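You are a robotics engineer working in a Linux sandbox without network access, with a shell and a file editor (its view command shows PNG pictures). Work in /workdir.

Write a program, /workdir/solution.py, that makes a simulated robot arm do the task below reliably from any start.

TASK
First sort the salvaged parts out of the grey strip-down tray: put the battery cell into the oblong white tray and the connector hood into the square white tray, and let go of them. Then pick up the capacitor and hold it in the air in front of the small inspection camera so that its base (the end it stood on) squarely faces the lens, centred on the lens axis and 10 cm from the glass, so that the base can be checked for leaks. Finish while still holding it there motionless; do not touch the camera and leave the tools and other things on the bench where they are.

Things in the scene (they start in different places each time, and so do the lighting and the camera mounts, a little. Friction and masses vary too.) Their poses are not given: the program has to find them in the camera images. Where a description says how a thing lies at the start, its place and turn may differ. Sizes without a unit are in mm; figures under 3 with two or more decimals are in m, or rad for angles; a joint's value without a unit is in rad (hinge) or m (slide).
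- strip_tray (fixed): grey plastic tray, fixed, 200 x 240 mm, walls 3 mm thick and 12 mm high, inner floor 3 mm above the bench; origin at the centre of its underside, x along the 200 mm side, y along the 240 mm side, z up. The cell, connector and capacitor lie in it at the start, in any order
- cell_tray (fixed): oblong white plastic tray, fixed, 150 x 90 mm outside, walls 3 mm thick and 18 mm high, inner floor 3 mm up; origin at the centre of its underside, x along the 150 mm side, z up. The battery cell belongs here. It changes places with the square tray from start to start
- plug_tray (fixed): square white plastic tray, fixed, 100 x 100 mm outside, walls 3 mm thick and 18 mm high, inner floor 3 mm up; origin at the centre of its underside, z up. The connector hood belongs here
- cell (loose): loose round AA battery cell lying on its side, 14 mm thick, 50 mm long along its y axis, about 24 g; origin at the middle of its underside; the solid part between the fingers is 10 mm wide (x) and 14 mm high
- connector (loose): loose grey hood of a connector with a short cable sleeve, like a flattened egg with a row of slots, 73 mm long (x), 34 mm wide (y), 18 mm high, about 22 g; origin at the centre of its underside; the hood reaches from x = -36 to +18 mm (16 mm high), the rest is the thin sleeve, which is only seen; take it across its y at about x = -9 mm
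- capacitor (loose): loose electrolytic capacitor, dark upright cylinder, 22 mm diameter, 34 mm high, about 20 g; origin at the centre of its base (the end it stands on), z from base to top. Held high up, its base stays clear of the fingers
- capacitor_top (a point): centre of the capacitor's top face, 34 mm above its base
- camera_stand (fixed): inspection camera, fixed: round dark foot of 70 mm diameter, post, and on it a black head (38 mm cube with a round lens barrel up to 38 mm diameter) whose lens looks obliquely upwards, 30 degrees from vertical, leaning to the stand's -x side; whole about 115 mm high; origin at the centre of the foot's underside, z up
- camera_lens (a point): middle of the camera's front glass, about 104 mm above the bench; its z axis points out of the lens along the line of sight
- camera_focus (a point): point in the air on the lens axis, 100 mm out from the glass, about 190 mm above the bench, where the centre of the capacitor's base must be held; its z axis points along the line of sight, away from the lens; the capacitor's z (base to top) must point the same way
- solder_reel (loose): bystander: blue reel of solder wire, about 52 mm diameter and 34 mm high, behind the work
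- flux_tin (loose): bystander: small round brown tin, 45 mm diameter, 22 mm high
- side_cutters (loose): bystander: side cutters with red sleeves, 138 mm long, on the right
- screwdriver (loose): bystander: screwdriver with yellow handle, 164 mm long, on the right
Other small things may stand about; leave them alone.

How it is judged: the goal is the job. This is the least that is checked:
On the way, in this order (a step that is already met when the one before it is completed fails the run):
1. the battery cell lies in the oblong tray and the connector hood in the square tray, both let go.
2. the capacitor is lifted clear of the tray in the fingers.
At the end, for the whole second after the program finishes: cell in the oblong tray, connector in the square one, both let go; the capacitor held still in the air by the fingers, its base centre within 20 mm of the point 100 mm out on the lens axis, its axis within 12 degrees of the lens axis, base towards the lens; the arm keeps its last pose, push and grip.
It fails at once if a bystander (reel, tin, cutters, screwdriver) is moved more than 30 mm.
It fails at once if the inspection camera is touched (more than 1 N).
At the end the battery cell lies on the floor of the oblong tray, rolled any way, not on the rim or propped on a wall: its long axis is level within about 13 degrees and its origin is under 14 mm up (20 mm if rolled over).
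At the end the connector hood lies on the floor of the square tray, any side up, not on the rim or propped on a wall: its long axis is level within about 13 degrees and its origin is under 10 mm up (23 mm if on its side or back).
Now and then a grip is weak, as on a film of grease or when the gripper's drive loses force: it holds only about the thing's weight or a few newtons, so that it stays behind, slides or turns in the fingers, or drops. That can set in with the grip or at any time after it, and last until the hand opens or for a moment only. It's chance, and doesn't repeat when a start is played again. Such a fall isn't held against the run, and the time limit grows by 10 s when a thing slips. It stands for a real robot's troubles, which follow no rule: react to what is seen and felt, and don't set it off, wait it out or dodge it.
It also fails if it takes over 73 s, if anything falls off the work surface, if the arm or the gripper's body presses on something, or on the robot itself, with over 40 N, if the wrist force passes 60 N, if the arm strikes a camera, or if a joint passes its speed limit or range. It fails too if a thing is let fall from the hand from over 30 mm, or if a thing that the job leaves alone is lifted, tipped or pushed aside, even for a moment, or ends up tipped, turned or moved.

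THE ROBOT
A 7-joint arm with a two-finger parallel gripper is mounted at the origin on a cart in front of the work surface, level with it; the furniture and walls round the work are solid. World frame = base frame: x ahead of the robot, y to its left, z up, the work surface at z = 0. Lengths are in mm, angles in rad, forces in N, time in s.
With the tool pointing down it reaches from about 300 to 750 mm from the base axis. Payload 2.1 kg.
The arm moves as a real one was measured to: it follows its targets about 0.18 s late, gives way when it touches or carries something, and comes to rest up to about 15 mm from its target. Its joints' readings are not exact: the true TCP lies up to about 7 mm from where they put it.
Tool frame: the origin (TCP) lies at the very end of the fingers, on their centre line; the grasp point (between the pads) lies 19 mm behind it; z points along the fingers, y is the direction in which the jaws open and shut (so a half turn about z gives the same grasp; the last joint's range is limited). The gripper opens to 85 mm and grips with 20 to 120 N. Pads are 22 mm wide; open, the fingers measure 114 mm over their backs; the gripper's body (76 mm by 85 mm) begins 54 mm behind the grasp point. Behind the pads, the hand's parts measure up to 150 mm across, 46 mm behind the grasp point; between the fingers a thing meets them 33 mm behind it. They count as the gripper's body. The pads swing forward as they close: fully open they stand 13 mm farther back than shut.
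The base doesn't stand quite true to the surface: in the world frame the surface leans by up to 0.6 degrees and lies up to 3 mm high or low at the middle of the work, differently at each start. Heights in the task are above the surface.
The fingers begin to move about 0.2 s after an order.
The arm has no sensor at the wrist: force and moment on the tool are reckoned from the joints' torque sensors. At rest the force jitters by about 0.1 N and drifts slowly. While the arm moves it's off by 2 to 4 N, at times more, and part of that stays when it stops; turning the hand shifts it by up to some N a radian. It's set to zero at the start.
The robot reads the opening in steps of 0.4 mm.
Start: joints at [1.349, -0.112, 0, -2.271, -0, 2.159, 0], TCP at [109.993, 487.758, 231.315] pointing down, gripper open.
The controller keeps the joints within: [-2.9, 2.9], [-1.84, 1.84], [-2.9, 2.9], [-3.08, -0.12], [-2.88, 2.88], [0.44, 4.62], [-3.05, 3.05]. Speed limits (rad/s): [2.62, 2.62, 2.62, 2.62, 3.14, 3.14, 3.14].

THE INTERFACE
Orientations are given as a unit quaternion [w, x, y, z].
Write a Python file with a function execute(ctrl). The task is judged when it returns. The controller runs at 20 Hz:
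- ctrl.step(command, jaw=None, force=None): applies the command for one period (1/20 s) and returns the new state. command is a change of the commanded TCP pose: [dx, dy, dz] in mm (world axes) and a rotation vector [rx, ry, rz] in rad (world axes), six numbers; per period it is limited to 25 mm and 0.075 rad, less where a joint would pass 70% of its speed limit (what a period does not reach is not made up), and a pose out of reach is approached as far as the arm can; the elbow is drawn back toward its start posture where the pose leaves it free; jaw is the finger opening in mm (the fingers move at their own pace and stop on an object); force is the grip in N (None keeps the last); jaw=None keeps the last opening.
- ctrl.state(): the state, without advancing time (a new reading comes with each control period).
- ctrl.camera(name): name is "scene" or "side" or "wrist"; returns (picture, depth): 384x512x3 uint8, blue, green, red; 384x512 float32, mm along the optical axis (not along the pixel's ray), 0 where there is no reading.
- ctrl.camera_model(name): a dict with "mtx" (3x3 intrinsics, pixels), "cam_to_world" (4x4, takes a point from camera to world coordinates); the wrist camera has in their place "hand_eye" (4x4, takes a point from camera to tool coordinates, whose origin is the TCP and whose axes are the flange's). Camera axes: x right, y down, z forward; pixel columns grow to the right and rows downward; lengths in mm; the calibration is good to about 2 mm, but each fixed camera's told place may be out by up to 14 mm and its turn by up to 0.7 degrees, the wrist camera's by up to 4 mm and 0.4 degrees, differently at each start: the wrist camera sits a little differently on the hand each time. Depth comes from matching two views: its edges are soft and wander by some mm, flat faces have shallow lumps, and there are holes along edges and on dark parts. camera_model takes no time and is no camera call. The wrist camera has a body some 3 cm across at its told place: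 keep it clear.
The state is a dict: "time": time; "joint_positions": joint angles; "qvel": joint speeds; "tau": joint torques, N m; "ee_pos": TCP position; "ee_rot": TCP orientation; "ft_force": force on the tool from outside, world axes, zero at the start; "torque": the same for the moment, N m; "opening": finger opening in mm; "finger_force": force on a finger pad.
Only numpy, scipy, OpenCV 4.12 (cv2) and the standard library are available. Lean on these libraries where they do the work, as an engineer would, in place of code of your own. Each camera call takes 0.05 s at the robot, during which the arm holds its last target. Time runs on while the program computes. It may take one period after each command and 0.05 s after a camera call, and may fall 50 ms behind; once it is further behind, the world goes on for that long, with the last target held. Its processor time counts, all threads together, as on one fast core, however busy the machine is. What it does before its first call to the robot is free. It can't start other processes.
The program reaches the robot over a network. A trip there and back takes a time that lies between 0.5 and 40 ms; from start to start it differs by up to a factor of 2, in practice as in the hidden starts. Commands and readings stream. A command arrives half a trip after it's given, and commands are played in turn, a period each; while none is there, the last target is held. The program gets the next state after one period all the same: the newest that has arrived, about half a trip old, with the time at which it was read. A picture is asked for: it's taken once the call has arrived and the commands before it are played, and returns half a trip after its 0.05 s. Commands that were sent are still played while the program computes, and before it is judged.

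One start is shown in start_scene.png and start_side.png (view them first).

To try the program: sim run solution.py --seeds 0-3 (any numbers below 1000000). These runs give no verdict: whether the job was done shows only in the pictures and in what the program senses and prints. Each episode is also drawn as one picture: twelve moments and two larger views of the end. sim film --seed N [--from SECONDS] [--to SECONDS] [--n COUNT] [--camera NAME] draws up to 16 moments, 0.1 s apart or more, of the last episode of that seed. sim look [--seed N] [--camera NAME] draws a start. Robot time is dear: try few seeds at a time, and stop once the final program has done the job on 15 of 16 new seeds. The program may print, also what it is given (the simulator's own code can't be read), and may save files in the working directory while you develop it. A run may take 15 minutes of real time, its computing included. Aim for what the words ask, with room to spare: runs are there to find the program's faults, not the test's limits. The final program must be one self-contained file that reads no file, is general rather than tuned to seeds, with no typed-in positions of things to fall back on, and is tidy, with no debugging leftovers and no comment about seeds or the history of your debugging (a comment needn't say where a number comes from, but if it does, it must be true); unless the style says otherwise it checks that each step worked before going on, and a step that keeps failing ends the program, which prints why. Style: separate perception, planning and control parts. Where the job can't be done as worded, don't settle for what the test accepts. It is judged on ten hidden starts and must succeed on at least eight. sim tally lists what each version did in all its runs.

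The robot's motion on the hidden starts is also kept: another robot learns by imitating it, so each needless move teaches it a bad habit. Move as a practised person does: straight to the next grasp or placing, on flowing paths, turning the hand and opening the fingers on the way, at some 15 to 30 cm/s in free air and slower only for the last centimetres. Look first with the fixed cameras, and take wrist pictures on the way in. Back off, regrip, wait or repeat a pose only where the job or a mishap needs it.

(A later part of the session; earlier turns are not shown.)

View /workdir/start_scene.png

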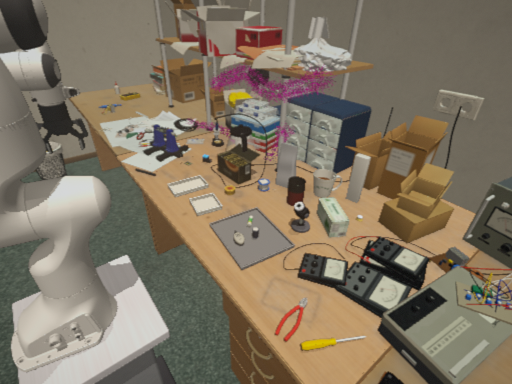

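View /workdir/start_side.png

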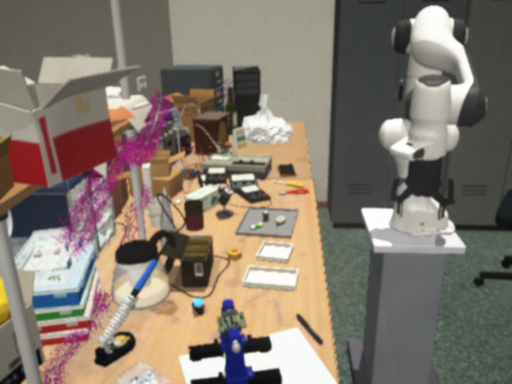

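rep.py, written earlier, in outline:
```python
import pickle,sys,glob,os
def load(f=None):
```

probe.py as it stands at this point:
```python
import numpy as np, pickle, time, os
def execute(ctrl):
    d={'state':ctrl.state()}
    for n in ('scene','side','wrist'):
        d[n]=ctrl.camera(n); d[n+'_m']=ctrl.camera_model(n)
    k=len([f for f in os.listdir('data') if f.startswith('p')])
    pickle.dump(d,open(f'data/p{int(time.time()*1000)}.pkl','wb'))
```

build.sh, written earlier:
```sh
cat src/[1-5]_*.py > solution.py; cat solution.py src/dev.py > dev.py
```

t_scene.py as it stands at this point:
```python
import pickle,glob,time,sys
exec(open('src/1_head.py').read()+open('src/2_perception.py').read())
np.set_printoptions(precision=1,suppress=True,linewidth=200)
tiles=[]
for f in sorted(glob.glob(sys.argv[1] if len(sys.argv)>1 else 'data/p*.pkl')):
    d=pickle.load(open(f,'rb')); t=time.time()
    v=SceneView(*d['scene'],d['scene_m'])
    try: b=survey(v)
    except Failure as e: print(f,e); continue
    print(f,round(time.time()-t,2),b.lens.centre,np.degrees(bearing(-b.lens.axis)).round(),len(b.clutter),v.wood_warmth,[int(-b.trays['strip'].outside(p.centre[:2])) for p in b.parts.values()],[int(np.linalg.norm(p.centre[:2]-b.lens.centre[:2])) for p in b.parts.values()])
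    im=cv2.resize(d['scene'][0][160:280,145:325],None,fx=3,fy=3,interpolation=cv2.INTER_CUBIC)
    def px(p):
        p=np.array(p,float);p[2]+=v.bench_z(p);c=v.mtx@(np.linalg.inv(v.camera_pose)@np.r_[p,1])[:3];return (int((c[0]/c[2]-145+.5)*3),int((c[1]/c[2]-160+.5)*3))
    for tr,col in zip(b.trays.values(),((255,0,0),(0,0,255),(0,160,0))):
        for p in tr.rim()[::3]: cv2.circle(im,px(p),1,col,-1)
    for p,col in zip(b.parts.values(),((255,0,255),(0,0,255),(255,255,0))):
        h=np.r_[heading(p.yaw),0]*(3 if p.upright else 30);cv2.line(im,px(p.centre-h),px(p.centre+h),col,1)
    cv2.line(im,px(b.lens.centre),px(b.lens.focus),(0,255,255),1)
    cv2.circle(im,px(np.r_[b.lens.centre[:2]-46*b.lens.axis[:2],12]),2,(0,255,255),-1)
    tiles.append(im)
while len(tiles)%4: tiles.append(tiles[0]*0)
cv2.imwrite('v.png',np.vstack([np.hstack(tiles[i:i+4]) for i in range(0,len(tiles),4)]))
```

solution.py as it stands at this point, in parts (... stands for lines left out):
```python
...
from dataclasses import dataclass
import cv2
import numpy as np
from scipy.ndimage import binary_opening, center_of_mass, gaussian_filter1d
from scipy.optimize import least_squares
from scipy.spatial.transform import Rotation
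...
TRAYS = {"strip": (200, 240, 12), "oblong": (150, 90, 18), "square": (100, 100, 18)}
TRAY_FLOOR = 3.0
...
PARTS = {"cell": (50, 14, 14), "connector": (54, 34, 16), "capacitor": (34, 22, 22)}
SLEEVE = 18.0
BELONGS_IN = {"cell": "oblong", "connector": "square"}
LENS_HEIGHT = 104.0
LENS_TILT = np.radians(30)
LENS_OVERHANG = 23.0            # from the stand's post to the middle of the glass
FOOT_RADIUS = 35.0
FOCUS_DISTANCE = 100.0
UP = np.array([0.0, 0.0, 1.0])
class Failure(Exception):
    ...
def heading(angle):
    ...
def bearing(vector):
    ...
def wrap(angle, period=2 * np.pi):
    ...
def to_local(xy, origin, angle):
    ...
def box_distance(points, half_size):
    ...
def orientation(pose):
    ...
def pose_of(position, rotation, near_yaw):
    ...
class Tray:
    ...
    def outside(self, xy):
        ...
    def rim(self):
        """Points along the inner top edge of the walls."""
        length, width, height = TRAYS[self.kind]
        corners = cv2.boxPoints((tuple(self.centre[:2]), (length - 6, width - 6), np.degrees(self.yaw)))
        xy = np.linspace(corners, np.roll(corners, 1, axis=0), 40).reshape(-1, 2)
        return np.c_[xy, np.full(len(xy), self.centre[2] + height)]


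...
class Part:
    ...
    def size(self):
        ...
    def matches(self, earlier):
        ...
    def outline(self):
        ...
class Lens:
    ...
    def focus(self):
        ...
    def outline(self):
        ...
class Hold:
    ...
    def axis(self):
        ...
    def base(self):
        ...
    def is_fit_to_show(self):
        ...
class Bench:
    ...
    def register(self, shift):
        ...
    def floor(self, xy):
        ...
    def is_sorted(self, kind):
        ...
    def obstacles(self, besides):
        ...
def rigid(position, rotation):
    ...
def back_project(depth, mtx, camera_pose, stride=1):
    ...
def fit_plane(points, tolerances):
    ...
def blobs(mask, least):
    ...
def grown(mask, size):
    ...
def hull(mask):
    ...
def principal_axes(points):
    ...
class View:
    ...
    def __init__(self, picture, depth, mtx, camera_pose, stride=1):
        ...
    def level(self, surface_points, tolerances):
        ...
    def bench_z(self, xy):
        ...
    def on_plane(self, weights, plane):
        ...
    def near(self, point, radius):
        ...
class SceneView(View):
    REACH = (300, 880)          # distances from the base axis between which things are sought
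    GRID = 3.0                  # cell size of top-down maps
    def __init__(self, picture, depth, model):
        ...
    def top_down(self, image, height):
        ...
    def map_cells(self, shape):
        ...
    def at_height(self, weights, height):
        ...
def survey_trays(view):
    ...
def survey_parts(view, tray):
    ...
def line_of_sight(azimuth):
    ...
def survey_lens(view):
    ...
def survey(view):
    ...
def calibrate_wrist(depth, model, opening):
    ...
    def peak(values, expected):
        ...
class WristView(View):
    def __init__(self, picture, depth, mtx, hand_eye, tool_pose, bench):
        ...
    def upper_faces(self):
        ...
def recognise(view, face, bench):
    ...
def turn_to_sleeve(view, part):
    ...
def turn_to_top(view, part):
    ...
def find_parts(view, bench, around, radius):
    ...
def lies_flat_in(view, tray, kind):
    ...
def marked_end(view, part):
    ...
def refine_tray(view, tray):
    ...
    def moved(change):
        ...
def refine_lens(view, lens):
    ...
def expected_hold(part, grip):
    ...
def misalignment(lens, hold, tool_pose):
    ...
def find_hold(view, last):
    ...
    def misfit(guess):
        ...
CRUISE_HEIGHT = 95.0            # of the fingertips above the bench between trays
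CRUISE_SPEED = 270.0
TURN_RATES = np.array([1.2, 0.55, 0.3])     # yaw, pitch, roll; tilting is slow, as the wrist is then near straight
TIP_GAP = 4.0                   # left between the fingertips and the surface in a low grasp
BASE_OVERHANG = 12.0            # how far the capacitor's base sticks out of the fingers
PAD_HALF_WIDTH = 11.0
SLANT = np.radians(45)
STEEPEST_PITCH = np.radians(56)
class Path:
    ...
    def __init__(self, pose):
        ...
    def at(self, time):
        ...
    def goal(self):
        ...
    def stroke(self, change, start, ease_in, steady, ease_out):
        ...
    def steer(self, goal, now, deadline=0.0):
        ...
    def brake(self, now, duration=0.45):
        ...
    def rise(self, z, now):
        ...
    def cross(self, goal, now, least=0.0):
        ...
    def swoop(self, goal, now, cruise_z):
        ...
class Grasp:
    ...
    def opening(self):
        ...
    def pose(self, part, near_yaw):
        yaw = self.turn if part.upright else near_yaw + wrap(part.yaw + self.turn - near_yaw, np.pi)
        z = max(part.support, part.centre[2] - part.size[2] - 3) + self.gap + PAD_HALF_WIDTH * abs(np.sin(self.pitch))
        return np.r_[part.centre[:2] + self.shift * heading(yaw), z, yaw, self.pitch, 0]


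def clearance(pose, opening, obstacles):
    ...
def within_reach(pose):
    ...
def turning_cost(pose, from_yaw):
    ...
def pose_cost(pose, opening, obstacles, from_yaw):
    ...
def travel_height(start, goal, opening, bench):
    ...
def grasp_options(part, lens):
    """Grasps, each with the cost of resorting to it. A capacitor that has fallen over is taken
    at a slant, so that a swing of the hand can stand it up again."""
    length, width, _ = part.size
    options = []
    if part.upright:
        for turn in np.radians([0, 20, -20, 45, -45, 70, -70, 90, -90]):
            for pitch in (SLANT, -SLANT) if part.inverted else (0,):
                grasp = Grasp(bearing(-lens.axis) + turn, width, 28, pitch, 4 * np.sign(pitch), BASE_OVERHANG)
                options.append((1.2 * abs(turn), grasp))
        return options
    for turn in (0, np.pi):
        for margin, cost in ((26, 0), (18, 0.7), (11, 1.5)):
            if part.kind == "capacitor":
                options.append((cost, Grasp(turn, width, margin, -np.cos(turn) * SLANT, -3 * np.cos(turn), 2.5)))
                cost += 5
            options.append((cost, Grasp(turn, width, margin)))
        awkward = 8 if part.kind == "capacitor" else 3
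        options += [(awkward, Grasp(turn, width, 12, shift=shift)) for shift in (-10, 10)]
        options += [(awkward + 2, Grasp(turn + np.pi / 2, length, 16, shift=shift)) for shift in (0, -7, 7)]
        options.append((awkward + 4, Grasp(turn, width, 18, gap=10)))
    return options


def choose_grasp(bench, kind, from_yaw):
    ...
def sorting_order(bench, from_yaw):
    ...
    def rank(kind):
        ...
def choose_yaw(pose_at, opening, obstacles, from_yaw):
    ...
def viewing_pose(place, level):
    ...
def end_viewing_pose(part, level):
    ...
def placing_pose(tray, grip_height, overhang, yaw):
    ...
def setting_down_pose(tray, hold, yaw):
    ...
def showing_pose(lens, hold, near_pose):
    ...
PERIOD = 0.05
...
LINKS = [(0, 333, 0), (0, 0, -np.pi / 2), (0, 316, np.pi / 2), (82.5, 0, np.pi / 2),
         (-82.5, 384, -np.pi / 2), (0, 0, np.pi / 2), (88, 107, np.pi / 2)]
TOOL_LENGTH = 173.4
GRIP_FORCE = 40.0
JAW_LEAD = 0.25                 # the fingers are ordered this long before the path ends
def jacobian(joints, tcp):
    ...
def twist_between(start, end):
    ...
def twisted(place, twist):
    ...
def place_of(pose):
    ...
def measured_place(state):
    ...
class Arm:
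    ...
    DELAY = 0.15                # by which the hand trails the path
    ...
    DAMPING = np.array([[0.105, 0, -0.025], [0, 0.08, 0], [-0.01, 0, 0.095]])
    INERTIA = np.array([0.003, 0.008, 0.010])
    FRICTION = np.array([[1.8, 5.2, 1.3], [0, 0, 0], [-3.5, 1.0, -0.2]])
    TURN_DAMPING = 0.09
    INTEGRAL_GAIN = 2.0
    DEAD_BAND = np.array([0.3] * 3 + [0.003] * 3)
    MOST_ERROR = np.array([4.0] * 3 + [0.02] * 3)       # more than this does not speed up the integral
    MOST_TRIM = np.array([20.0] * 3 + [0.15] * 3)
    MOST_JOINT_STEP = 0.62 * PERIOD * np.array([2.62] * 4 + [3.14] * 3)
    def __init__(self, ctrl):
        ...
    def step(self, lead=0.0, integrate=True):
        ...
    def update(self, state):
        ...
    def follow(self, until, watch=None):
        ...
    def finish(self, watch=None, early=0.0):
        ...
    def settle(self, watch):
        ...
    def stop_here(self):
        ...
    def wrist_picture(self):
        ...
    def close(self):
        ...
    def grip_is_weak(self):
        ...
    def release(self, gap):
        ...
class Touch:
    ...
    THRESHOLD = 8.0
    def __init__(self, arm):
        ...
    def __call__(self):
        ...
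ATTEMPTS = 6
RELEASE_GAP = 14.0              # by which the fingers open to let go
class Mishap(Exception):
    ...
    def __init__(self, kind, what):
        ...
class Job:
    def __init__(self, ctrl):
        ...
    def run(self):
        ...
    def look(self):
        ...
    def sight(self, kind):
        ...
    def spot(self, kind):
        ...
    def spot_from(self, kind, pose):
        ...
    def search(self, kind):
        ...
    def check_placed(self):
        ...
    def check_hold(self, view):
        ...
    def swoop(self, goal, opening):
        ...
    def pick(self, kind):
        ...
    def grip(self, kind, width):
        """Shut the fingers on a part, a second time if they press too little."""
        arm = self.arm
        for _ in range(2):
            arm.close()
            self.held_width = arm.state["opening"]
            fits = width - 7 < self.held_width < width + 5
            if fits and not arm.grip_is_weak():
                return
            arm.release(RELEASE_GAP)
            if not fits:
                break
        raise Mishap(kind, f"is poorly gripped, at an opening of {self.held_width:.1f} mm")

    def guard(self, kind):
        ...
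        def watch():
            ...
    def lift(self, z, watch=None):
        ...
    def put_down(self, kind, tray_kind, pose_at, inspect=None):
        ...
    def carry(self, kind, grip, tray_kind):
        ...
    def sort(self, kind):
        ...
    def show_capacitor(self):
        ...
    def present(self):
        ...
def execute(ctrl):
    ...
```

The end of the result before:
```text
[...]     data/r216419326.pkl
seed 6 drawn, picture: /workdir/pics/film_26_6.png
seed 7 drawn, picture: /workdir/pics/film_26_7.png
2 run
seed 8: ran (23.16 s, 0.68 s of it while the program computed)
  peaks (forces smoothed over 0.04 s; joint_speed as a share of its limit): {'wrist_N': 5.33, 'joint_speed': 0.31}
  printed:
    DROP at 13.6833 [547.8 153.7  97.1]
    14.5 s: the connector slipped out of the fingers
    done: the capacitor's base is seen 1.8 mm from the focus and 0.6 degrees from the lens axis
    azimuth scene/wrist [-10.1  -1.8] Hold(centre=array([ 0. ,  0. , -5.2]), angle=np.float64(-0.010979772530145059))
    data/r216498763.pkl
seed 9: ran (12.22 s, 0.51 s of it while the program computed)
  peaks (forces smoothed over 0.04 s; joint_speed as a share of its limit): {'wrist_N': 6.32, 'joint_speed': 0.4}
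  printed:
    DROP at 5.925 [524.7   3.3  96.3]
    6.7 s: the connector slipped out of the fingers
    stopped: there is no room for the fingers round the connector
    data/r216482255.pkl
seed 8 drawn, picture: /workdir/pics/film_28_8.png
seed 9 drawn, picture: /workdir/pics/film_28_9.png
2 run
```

```bash
cd /workdir; cat > sheet.py <<'E'
from rep import *
T=[]
for a in sys.argv[1:]:
    f,t0,t1=a.split(':');t=[]
    for tm,im,v,B,h in views(load('data/r'+f+'.pkl')):
        if float(t0)<=tm<=float(t1):
            im=im.copy();cv2.putText(im,f'{f} {tm:.2f}',(5,25),0,.7,(0,255,255),2)
            m=cv2.resize(v.upper_faces().astype(np.uint8),None,fx=2,fy=2,interpolation=0);cv2.drawContours(im,cv2.findContours(m,cv2.RETR_EXTERNAL,1)[0],-1,(0,0,255),1);T.append(im)
            print(f,round(tm,2),{k:(p.centre,round(np.degrees(p.yaw)),round(np.degrees(p.slope)),p.on_edge,round(float(p.support),1)) for k,p in find_parts(v,B,v.tool_pose[:3,3],350).items()})
while len(T)%4:T.append(T[0]*0)
cv2.imwrite('v.png',np.vstack([np.hstack(T[i:i+4]) for i in range(0,len(T),4)]))
E
python3 sheet.py 216430597:6:14 216419326:13:16 216498763:14:18 216482255:6:13 | sed 's/array//g'
```

View /workdir/v.png

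```text
216430597 7.87 {'cell': (([488.2, 181.5,  20.2]), -152, 0, False, 7.8)}
216430597 9.28 {'cell': (([486.7, 179. ,  18.8]), -151, 0, False, 6.4)}
216430597 12.28 {}
216419326 13.18 {'capacitor': (([449.8,  83. ,  40.8]), 95, 1, False, 6.6), 'cell': (([491.9, 270. ,  24.9]), -167, 0, False, 9.0)}
216419326 14.85 {'capacitor': (([450.6,  84.6,  41.6]), 153, 1, False, 7.3), 'cell': (([486.3, 286.3,  22.3]), -153, 0, False, 9.8)}
216498763 14.1 {'connector': (([551.1, 245.9,  28.3]), 163, 1, np.False_, 5.4)}
216498763 15.81 {'connector': (([557.8, 273.6,  23. ]), 160, 0, np.False_, 6.2)}
216498763 17.43 {'capacitor': (([488.5,   3.2,  39.5]), -174, 1, False, 5.1)}
216482255 7.99 {}
216482255 10.91 {'capacitor': (([503.3,  27.8,  42. ]), 115, 1, False, 7.6), 'connector': (([525.9, 107.6,  21.1]), 343, 1, np.False_, 4.1)}
```

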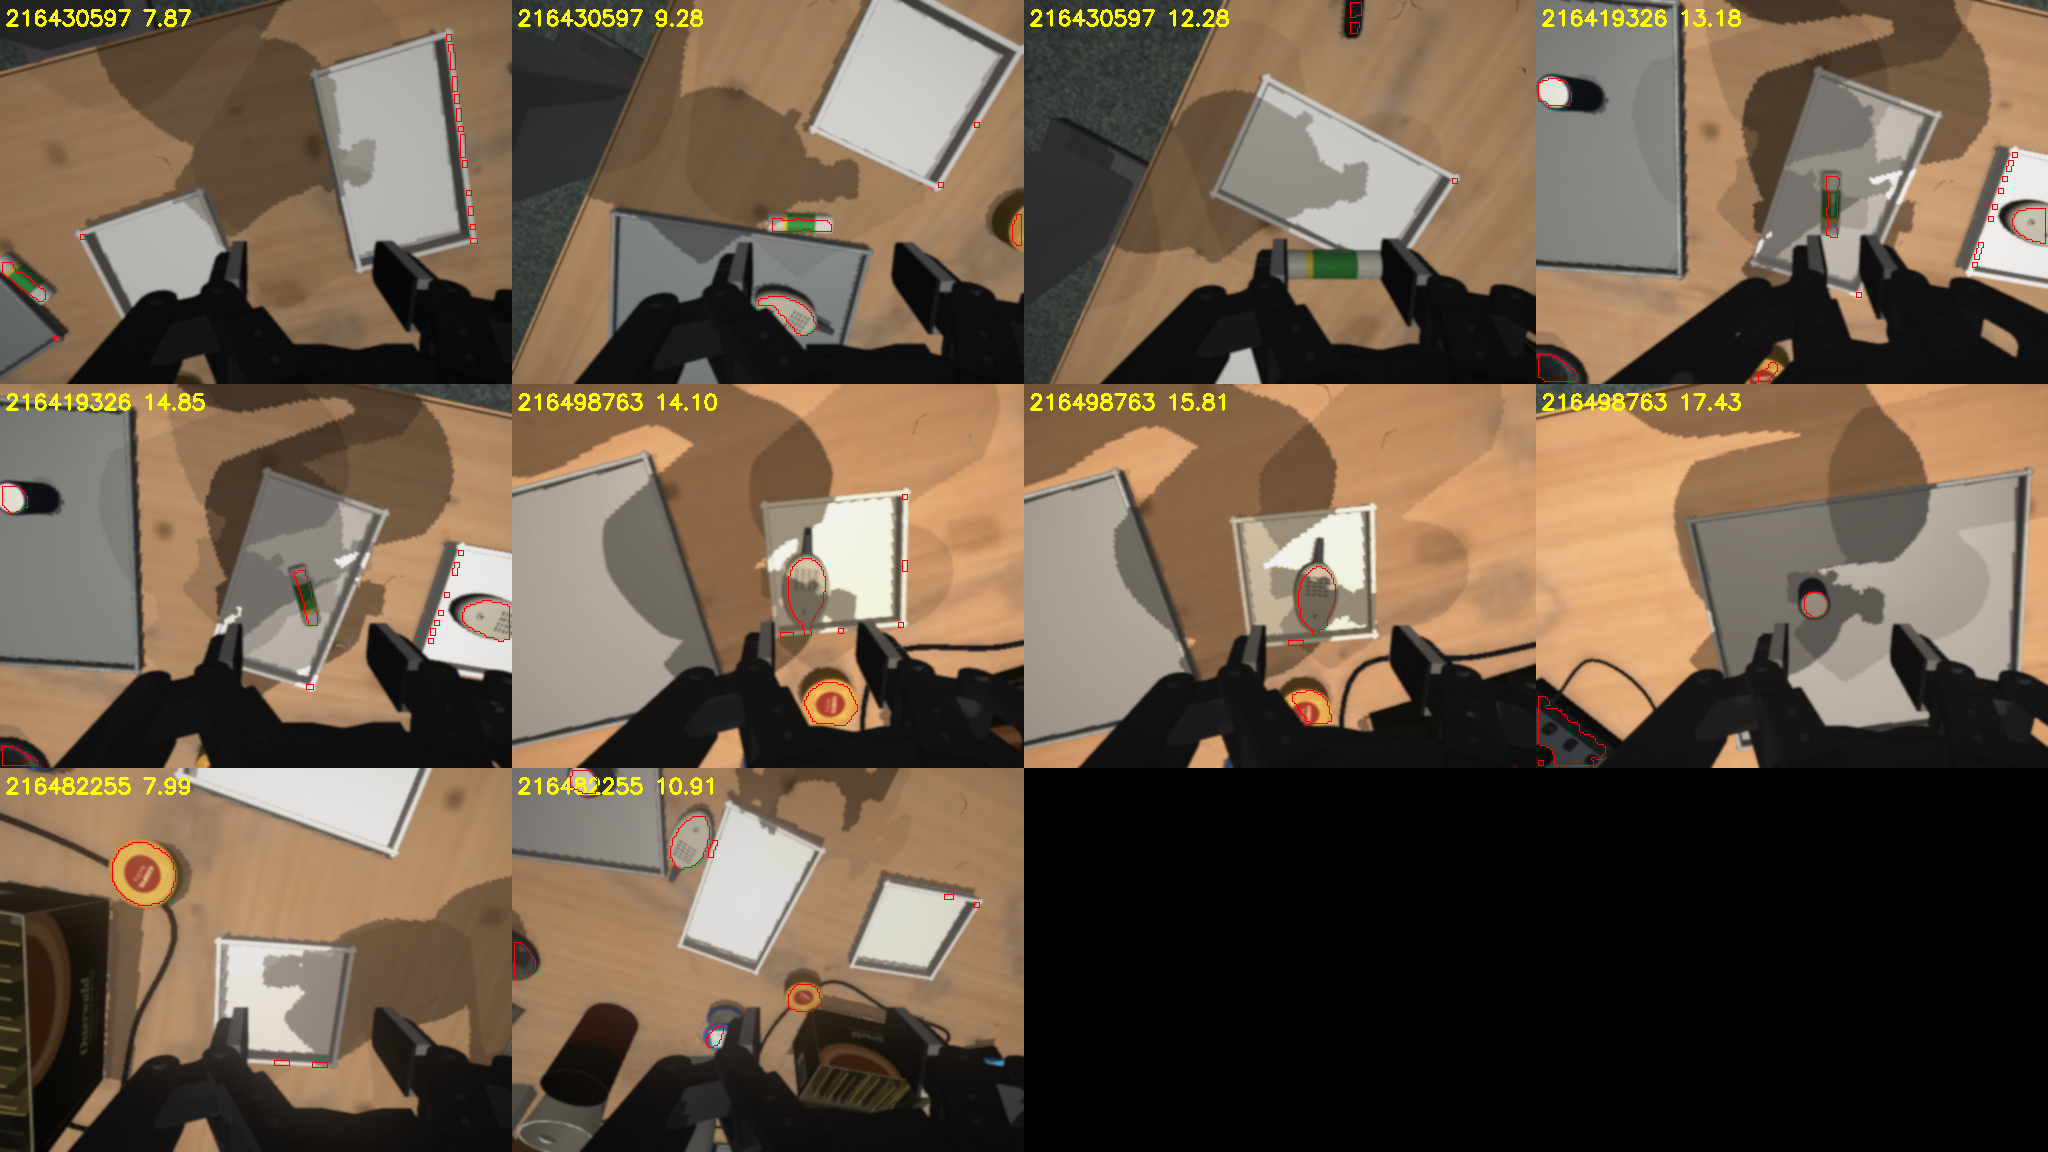

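```bash
cd /workdir; cat > t_room.py <<'E'
from rep import *
D=load('data/r216482255.pkl')
b0=survey(SceneView(*D['pics'][1][1],D['scene_m']))
*_,(tm,im,v,B,h)=views(D)
shift=B.lens.centre-b0.lens.centre;B.clutter=b0.clutter+shift
p=B.parts['connector']=find_parts(v,B,v.tool_pose[:3,3],350)['connector']
B.trays={n:refine_tray(v,t) for n,t in B.trays.items()}
ob=B.obstacles('connector');t=np.zeros((800,800,3),np.uint8);px=lambda q:(int(400+(q[1]-p.centre[1])*5),int(400+(q[0]-p.centre[0])*5))
for q,hh in zip(v.points[v.near(p.centre,110)],v.height[v.near(p.centre,110)]): cv2.circle(t,px(q),4,[int(np.clip(hh*10,0,255))]*3,-1)
for q in B.clutter: cv2.circle(t,px(q),3,(0,0,255),-1)
for q in np.vstack([x.rim() for x in B.trays.values()]): cv2.circle(t,px(q),3,(0,255,0),-1)
for q in p.outline(): cv2.circle(t,px(q),2,(255,0,0),-1)
cv2.imwrite('v.png',t)
for c,g in grasp_options(p,B.lens)[:11]: print(c,g,clearance(g.pose(p,p.yaw+g.turn),g.opening,ob).round(1))
E
python3 t_room.py
```

View /workdir/v.png

```text
0 Grasp(turn=0, width=34, margin=26, pitch=0.0, shift=0.0, gap=4.0) -6.2
0.7 Grasp(turn=0, width=34, margin=18, pitch=0.0, shift=0.0, gap=4.0) -6.2
1.5 Grasp(turn=0, width=34, margin=11, pitch=0.0, shift=0.0, gap=4.0) -6.2
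3 Grasp(turn=0, width=34, margin=12, pitch=0.0, shift=-10, gap=4.0) -6.2
3 Grasp(turn=0, width=34, margin=12, pitch=0.0, shift=10, gap=4.0) -6.2
5 Grasp(turn=1.5707963267948966, width=54, margin=16, pitch=0.0, shift=0, gap=4.0) -1.1
5 Grasp(turn=1.5707963267948966, width=54, margin=16, pitch=0.0, shift=-7, gap=4.0) -5.0
5 Grasp(turn=1.5707963267948966, width=54, margin=16, pitch=0.0, shift=7, gap=4.0) -6.2
7 Grasp(turn=0, width=34, margin=18, pitch=0.0, shift=0.0, gap=10) -7.8
0 Grasp(turn=3.141592653589793, width=34, margin=26, pitch=0.0, shift=0.0, gap=4.0) -6.2
0.7 Grasp(turn=3.141592653589793, width=34, margin=18, pitch=0.0, shift=0.0, gap=4.0) -6.2
```

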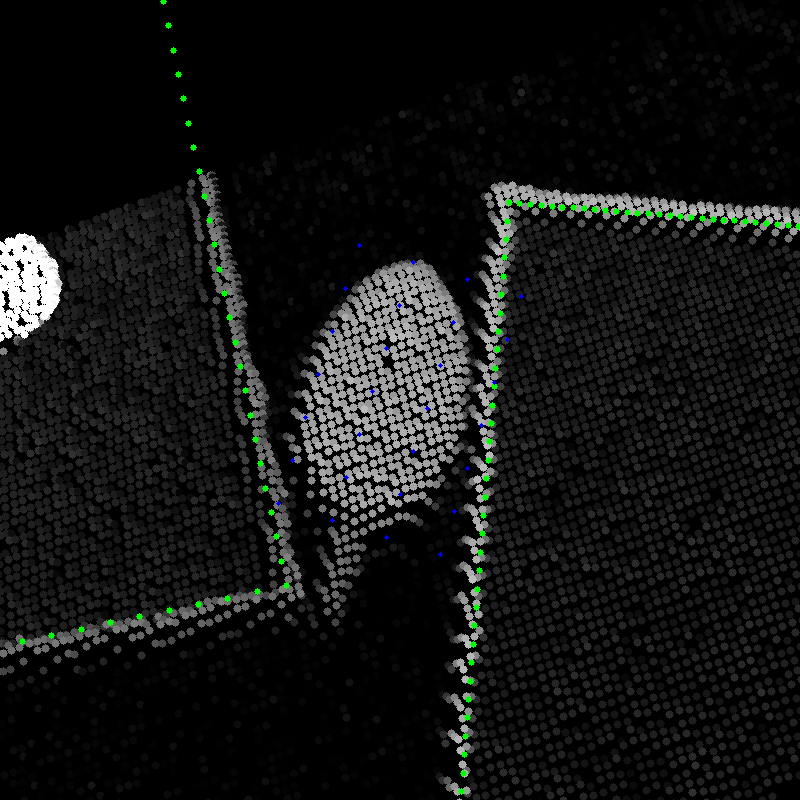

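```bash
cd /workdir; python3 - <<'E'
s=open('src/2_perception.py').read()
a=s.index('        """Points along the inner top edge');b=s.index('        return np.c_[xy, np.full')
s=s[:a]+'''        """Points along the inner and outer top edges of the walls."""
        length, width, height = TRAYS[self.kind]
        corners = np.array([cv2.boxPoints((tuple(self.centre[:2]), (length - less, width - less), np.degrees(self.yaw)))
                            for less in (0, 6)])
        xy = np.linspace(corners, np.roll(corners, 1, axis=1), int(max(length, width) / 5)).reshape(-1, 2)
'''+s[b:]
open('src/2_perception.py','w').write(s)
s=open('src/3_planning.py').read()
a=s.index("        awkward = 8 if");b=s.index("    return options\n\n\n",a)
s=s[:a]+'''        awkward = 8 if part.kind == "capacitor" else 3
        for skew in np.radians([0, -15, 15]):
            cost = awkward + 6 * abs(skew)
            options += [(cost, Grasp(turn + skew, width, 12 + 25 * abs(skew), shift=shift)) for shift in (0, -10, 10)]
            options += [(cost + 2, Grasp(turn + skew + np.pi / 2, length, 16, shift=shift)) for shift in (0, -4, 4, -8, 8)]
        options.append((awkward + 5, Grasp(turn, width, 18, gap=10)))
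'''+s[b:]
s=s.replace('''        z = max(part.support, part.centre[2] - part.size[2] - 3) + self.gap + PAD_HALF_WIDTH * abs(np.sin(self.pitch))
''','''        underside = max(part.support, part.centre[2] - part.size[2] - 3)
        setback = 13 * (self.width / 85) ** 2.5         # of the fingertips from the TCP, when so far open
        z = underside + self.gap + PAD_HALF_WIDTH * abs(np.sin(self.pitch)) - setback
''')
open('src/3_planning.py','w').write(s)
s=open('src/5_job.py').read()
s=s.replace("fits = width - 7 < self.held_width < width + 5","fits = abs(self.held_width - width) < 8")
open('src/5_job.py','w').write(s)
E
sh build.sh; python3 t_room.py >/dev/null; python3 - <<'E'
import io,contextlib
with contextlib.redirect_stdout(io.StringIO()): exec(open('t_room.py').read())
print(choose_grasp(B,'connector',0.2))
E
mkdir -p data/old; mv data/p*.pkl data/old; sim run probe.py --seeds 100-123 | grep -c ran
sed -i "s|    im=cv2.resize(d|    he=calibrate_wrist(d['wrist'][1],d['wrist_m'],d['state']['opening']);print('    ',(he-d['wrist_m']['hand_eye'])[:3,3],sorting_order(b,1.35),[(round(c,1),g.margin,round(float(clearance(p,g.opening,b.obstacles(k))))) for k in PARTS for c,g,p in [choose_grasp(b,k,.8)]],[travel_height(choose_grasp(b,k,.8)[2],np.r_[b.trays[t].centre,choose_grasp(b,k,.8)[2][3:]],50,b) for k,t in BELONGS_IN.items()])\n&|; s|exec(open('src/1_head.py').read()+open('src/2_perception.py').read())|exec(open('solution.py').read())|; s/fx=3,fy=3/fx=2,fy=2/; s/+.5)\*3/+.5)*2/g; s/%4/%6/; s/i:i+4/i:i+6/; s/len(tiles),4/len(tiles),6/" t_scene.py; python3 t_scene.py | sed 's/np.float64//g'
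```

View /workdir/v.png

```text
(np.float64(10.951319224971591), Grasp(turn=np.float64(1.832595714594046), width=54, margin=16, pitch=0.0, shift=-4, gap=4.0), array([525.8, 103.6,   3.9,   1.5,   0. ,   0. ]))
24
data/p1799216598661.pkl 1.09 [ 619.5 -130.8  104. ] 1.0 6409 0.40194175 [57, 51, 61] [175, 237, 280]
     [ 1.8 -1.7 -4. ] ['cell', 'connector'] [((0.6), 26, 23), ((0.7), 26, 19), ((0.9), 28, 27)] [(95.0), (95.0)]
data/p1799216599591.pkl 1.09 [ 640. -104.  104.] -22.0 5908 0.4736842 [58, 74, 41] [126, 241, 181]
     [-2.2 -1.5  0.4] ['connector', 'cell'] [((1.0), 26, 17), ((1.5), 26, 10), ((1.3), 28, 26)] [(95.0), (95.0)]
data/p1799216600588.pkl there are not three separate parts to be seen in the strip-down tray
data/p1799216600741.pkl 0.86 [ 658.1 -109.3  104. ] -25.0 6287 0.39473686 [50, 61, 67] [219, 141, 228]
     [-1.4  0.7 -0.3] ['connector', 'cell'] [((1.8), 26, 18), ((1.9), 26, 11), ((1.4), 28, 31)] [(95.0), (95.0)]
data/p1799216608533.pkl 1.14 [ 624.2 -120.8  104. ] 14.0 6063 0.4201569 [57, 63, 52] [144, 227, 234]
     [-1.7 -2.2  0.9] ['connector', 'cell'] [((2.3), 26, 25), ((1.3), 26, 20), ((0.7), 28, 26)] [(95.0), (95.0)]
data/p1799216610319.pkl 1.03 [680.5   4.1 104. ] -25.0 6203 0.43206522 [63, 45, 64] [139, 144, 214]
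     [ 0.3 -0.3  0.7] ['cell', 'connector'] [((2.1), 26, 36), ((3.5), 18, 8), ((1.4), 28, 35)] [(95.0), (95.0)]
data/p1799216610368.pkl 0.76 [671.  -37.7 104. ] 4.0 6354 0.3877551 [61, 54, 57] [148, 197, 131]
     [1.1 2.4 0.3] ['cell', 'connector'] [((1.8), 26, 27), ((2.1), 26, 14), ((0.9), 28, 22)] [(95.0), (95.0)]
data/p1799216610847.pkl 0.87 [ 657.3 -137.6  104. ] 0.0 6061 0.43269232 [81, 88, 47] [260, 196, 225]
     [ 0.6 -0.1 -1.3] ['cell', 'connector'] [((1.5), 26, 6), ((2.1), 26, 9), ((0.9), 28, 21)] [(95.0), (95.0)]
data/p1799216618138.pkl 0.87 [682.6  37.9 104. ] -12.0 6311 0.45517242 [49, 77, 78] [195, 151, 123]
     [-2.8 -1.4 -2.2] ['cell', 'connector'] [((2.0), 26, 11), ((1.6), 26, 20), ((1.5), 28, 13)] [(95.0), (95.0)]
data/p1799216619194.pkl 0.91 [674.4 143.  104. ] 6.0 5986 0.41779497 [44, 71, 37] [217, 219, 128]
     [1.1 2.5 0.5] ['cell', 'connector'] [((2.1), 26, 14), ((0.8), 26, 20), ((2.7), 28, 10)] [(95.0), (95.0)]
data/p1799216620300.pkl 0.9 [660.9  52.1 104. ] 19.0 6175 0.4529622 [53, 52, 73] [176, 120, 201]
     [-1.8 -1.1  1.9] ['connector', 'cell'] [((2.7), 11, 8), ((2.3), 26, 12), ((0.7), 28, 11)] [(95.0), (95.0)]
data/p1799216620553.pkl 0.84 [640.8  25.1 104. ] -13.0 6250 0.5413534 [61, 48, 59] [140, 165, 210]
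     [-1.  -0.3  0.1] ['cell', 'connector'] [((2.2), 26, 24), ((1.9), 26, 17), ((1.1), 28, 33)] [(95.0), (95.0)]
data/p1799216627557.pkl 0.73 [675.5 -76.1 104. ] 2.0 5956 0.4417178 [52, 55, 51] [159, 241, 235]
     [0.9 1.2 0.7] ['connector', 'cell'] [((0.6), 26, 16), ((1.0), 26, 15), ((0.8), 28, 33)] [(95.0), (95.0)]
data/p1799216628835.pkl 1.0 [669.6 -11.8 104. ] 18.0 6374 0.3962264 [53, 46, 65] [193, 231, 148]
     [ 3.6 -0.9  0. ] ['connector', 'cell'] [((0.7), 26, 15), ((0.6), 26, 10), ((0.7), 28, 31)] [(95.0), (95.0)]
data/p1799216630731.pkl 1.07 [ 611.7 -129.7  104. ] 13.0 6033 0.41436464 [72, 84, 46] [257, 177, 203]
     [ 1.6 -1.1 -4.8] ['cell', 'connector'] [((2.0), 26, 25), ((0.5), 26, 19), ((0.7), 28, 21)] [(95.0), (95.0)]
data/p1799216631338.pkl 0.8 [ 648.4 -117.2  104. ] 13.0 6414 0.42408377 [50, 78, 55] [126, 221, 162]
     [-1.  -1.1 -2.3] ['connector', 'cell'] [((1.6), 26, 18), ((2.0), 26, 27), ((0.7), 28, 12)] [(95.0), (95.0)]
data/p1799216635864.pkl 0.83 [657.6 124.5 104. ] -14.0 6376 0.44827586 [45, 78, 55] [190, 244, 261]
     [ 3.3 -3.2 -0.9] ['connector', 'cell'] [((0.6), 26, 14), ((2.0), 26, 35), ((1.1), 28, 24)] [(95.0), (95.0)]
data/p1799216636321.pkl 0.86 [675.2 -76.1 104. ] 11.0 6308 0.4304348 [53, 60, 47] [244, 153, 238]
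     [ 1.8 -1.1 -3.5] ['connector', 'cell'] [((1.2), 26, 19), ((1.4), 26, 17), ((0.6), 28, 12)] [(95.0), (95.0)]
data/p1799216640097.pkl 0.74 [659.   14.8 104. ] 17.0 6148 0.41682976 [55, 49, 68] [194, 145, 128]
     [-3.7 -0.2  1.7] ['cell', 'connector'] [((1.5), 26, 8), ((0.7), 26, 10), ((0.6), 28, 37)] [(95.0), (95.0)]
data/p1799216640709.pkl 0.77 [665.5 -79.1 104. ] 5.0 6678 0.38989168 [43, 60, 51] [181, 205, 122]
     [ 0.6 -2.4 -1.6] ['connector', 'cell'] [((1.2), 26, 11), ((1.0), 26, 12), ((0.8), 28, 23)] [(95.0), (95.0)]
data/p1799216644905.pkl 0.79 [654.8  75.7 104. ] -15.0 5978 0.44585988 [47, 57, 45] [104, 173, 237]
     [2.6 1.3 1.1] ['connector', 'cell'] [((1.0), 26, 16), ((0.9), 26, 16), ((1.2), 28, 23)] [(95.0), (95.0)]
data/p1799216645699.pkl 0.8 [660.2 -41.4 104. ] -11.0 5935 0.41338584 [70, 65, 63] [129, 137, 191]
     [ 0.7 -3.  -1.6] ['connector', 'cell'] [((2.2), 26, 26), ((1.2), 26, 20), ((1.1), 28, 35)] [(95.0), (95.0)]
data/p1799216649045.pkl 0.77 [686.  -37.9 104. ] 12.0 6298 0.43494424 [74, 66, 54] [130, 130, 186]
     [-1.3 -0.3 -3.1] ['connector', 'cell'] [((0.5), 26, 22), ((1.1), 26, 9), ((0.7), 28, 11)] [(95.0), (95.0)]
data/p1799216650168.pkl there are not three separate parts to be seen in the strip-down tray
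```

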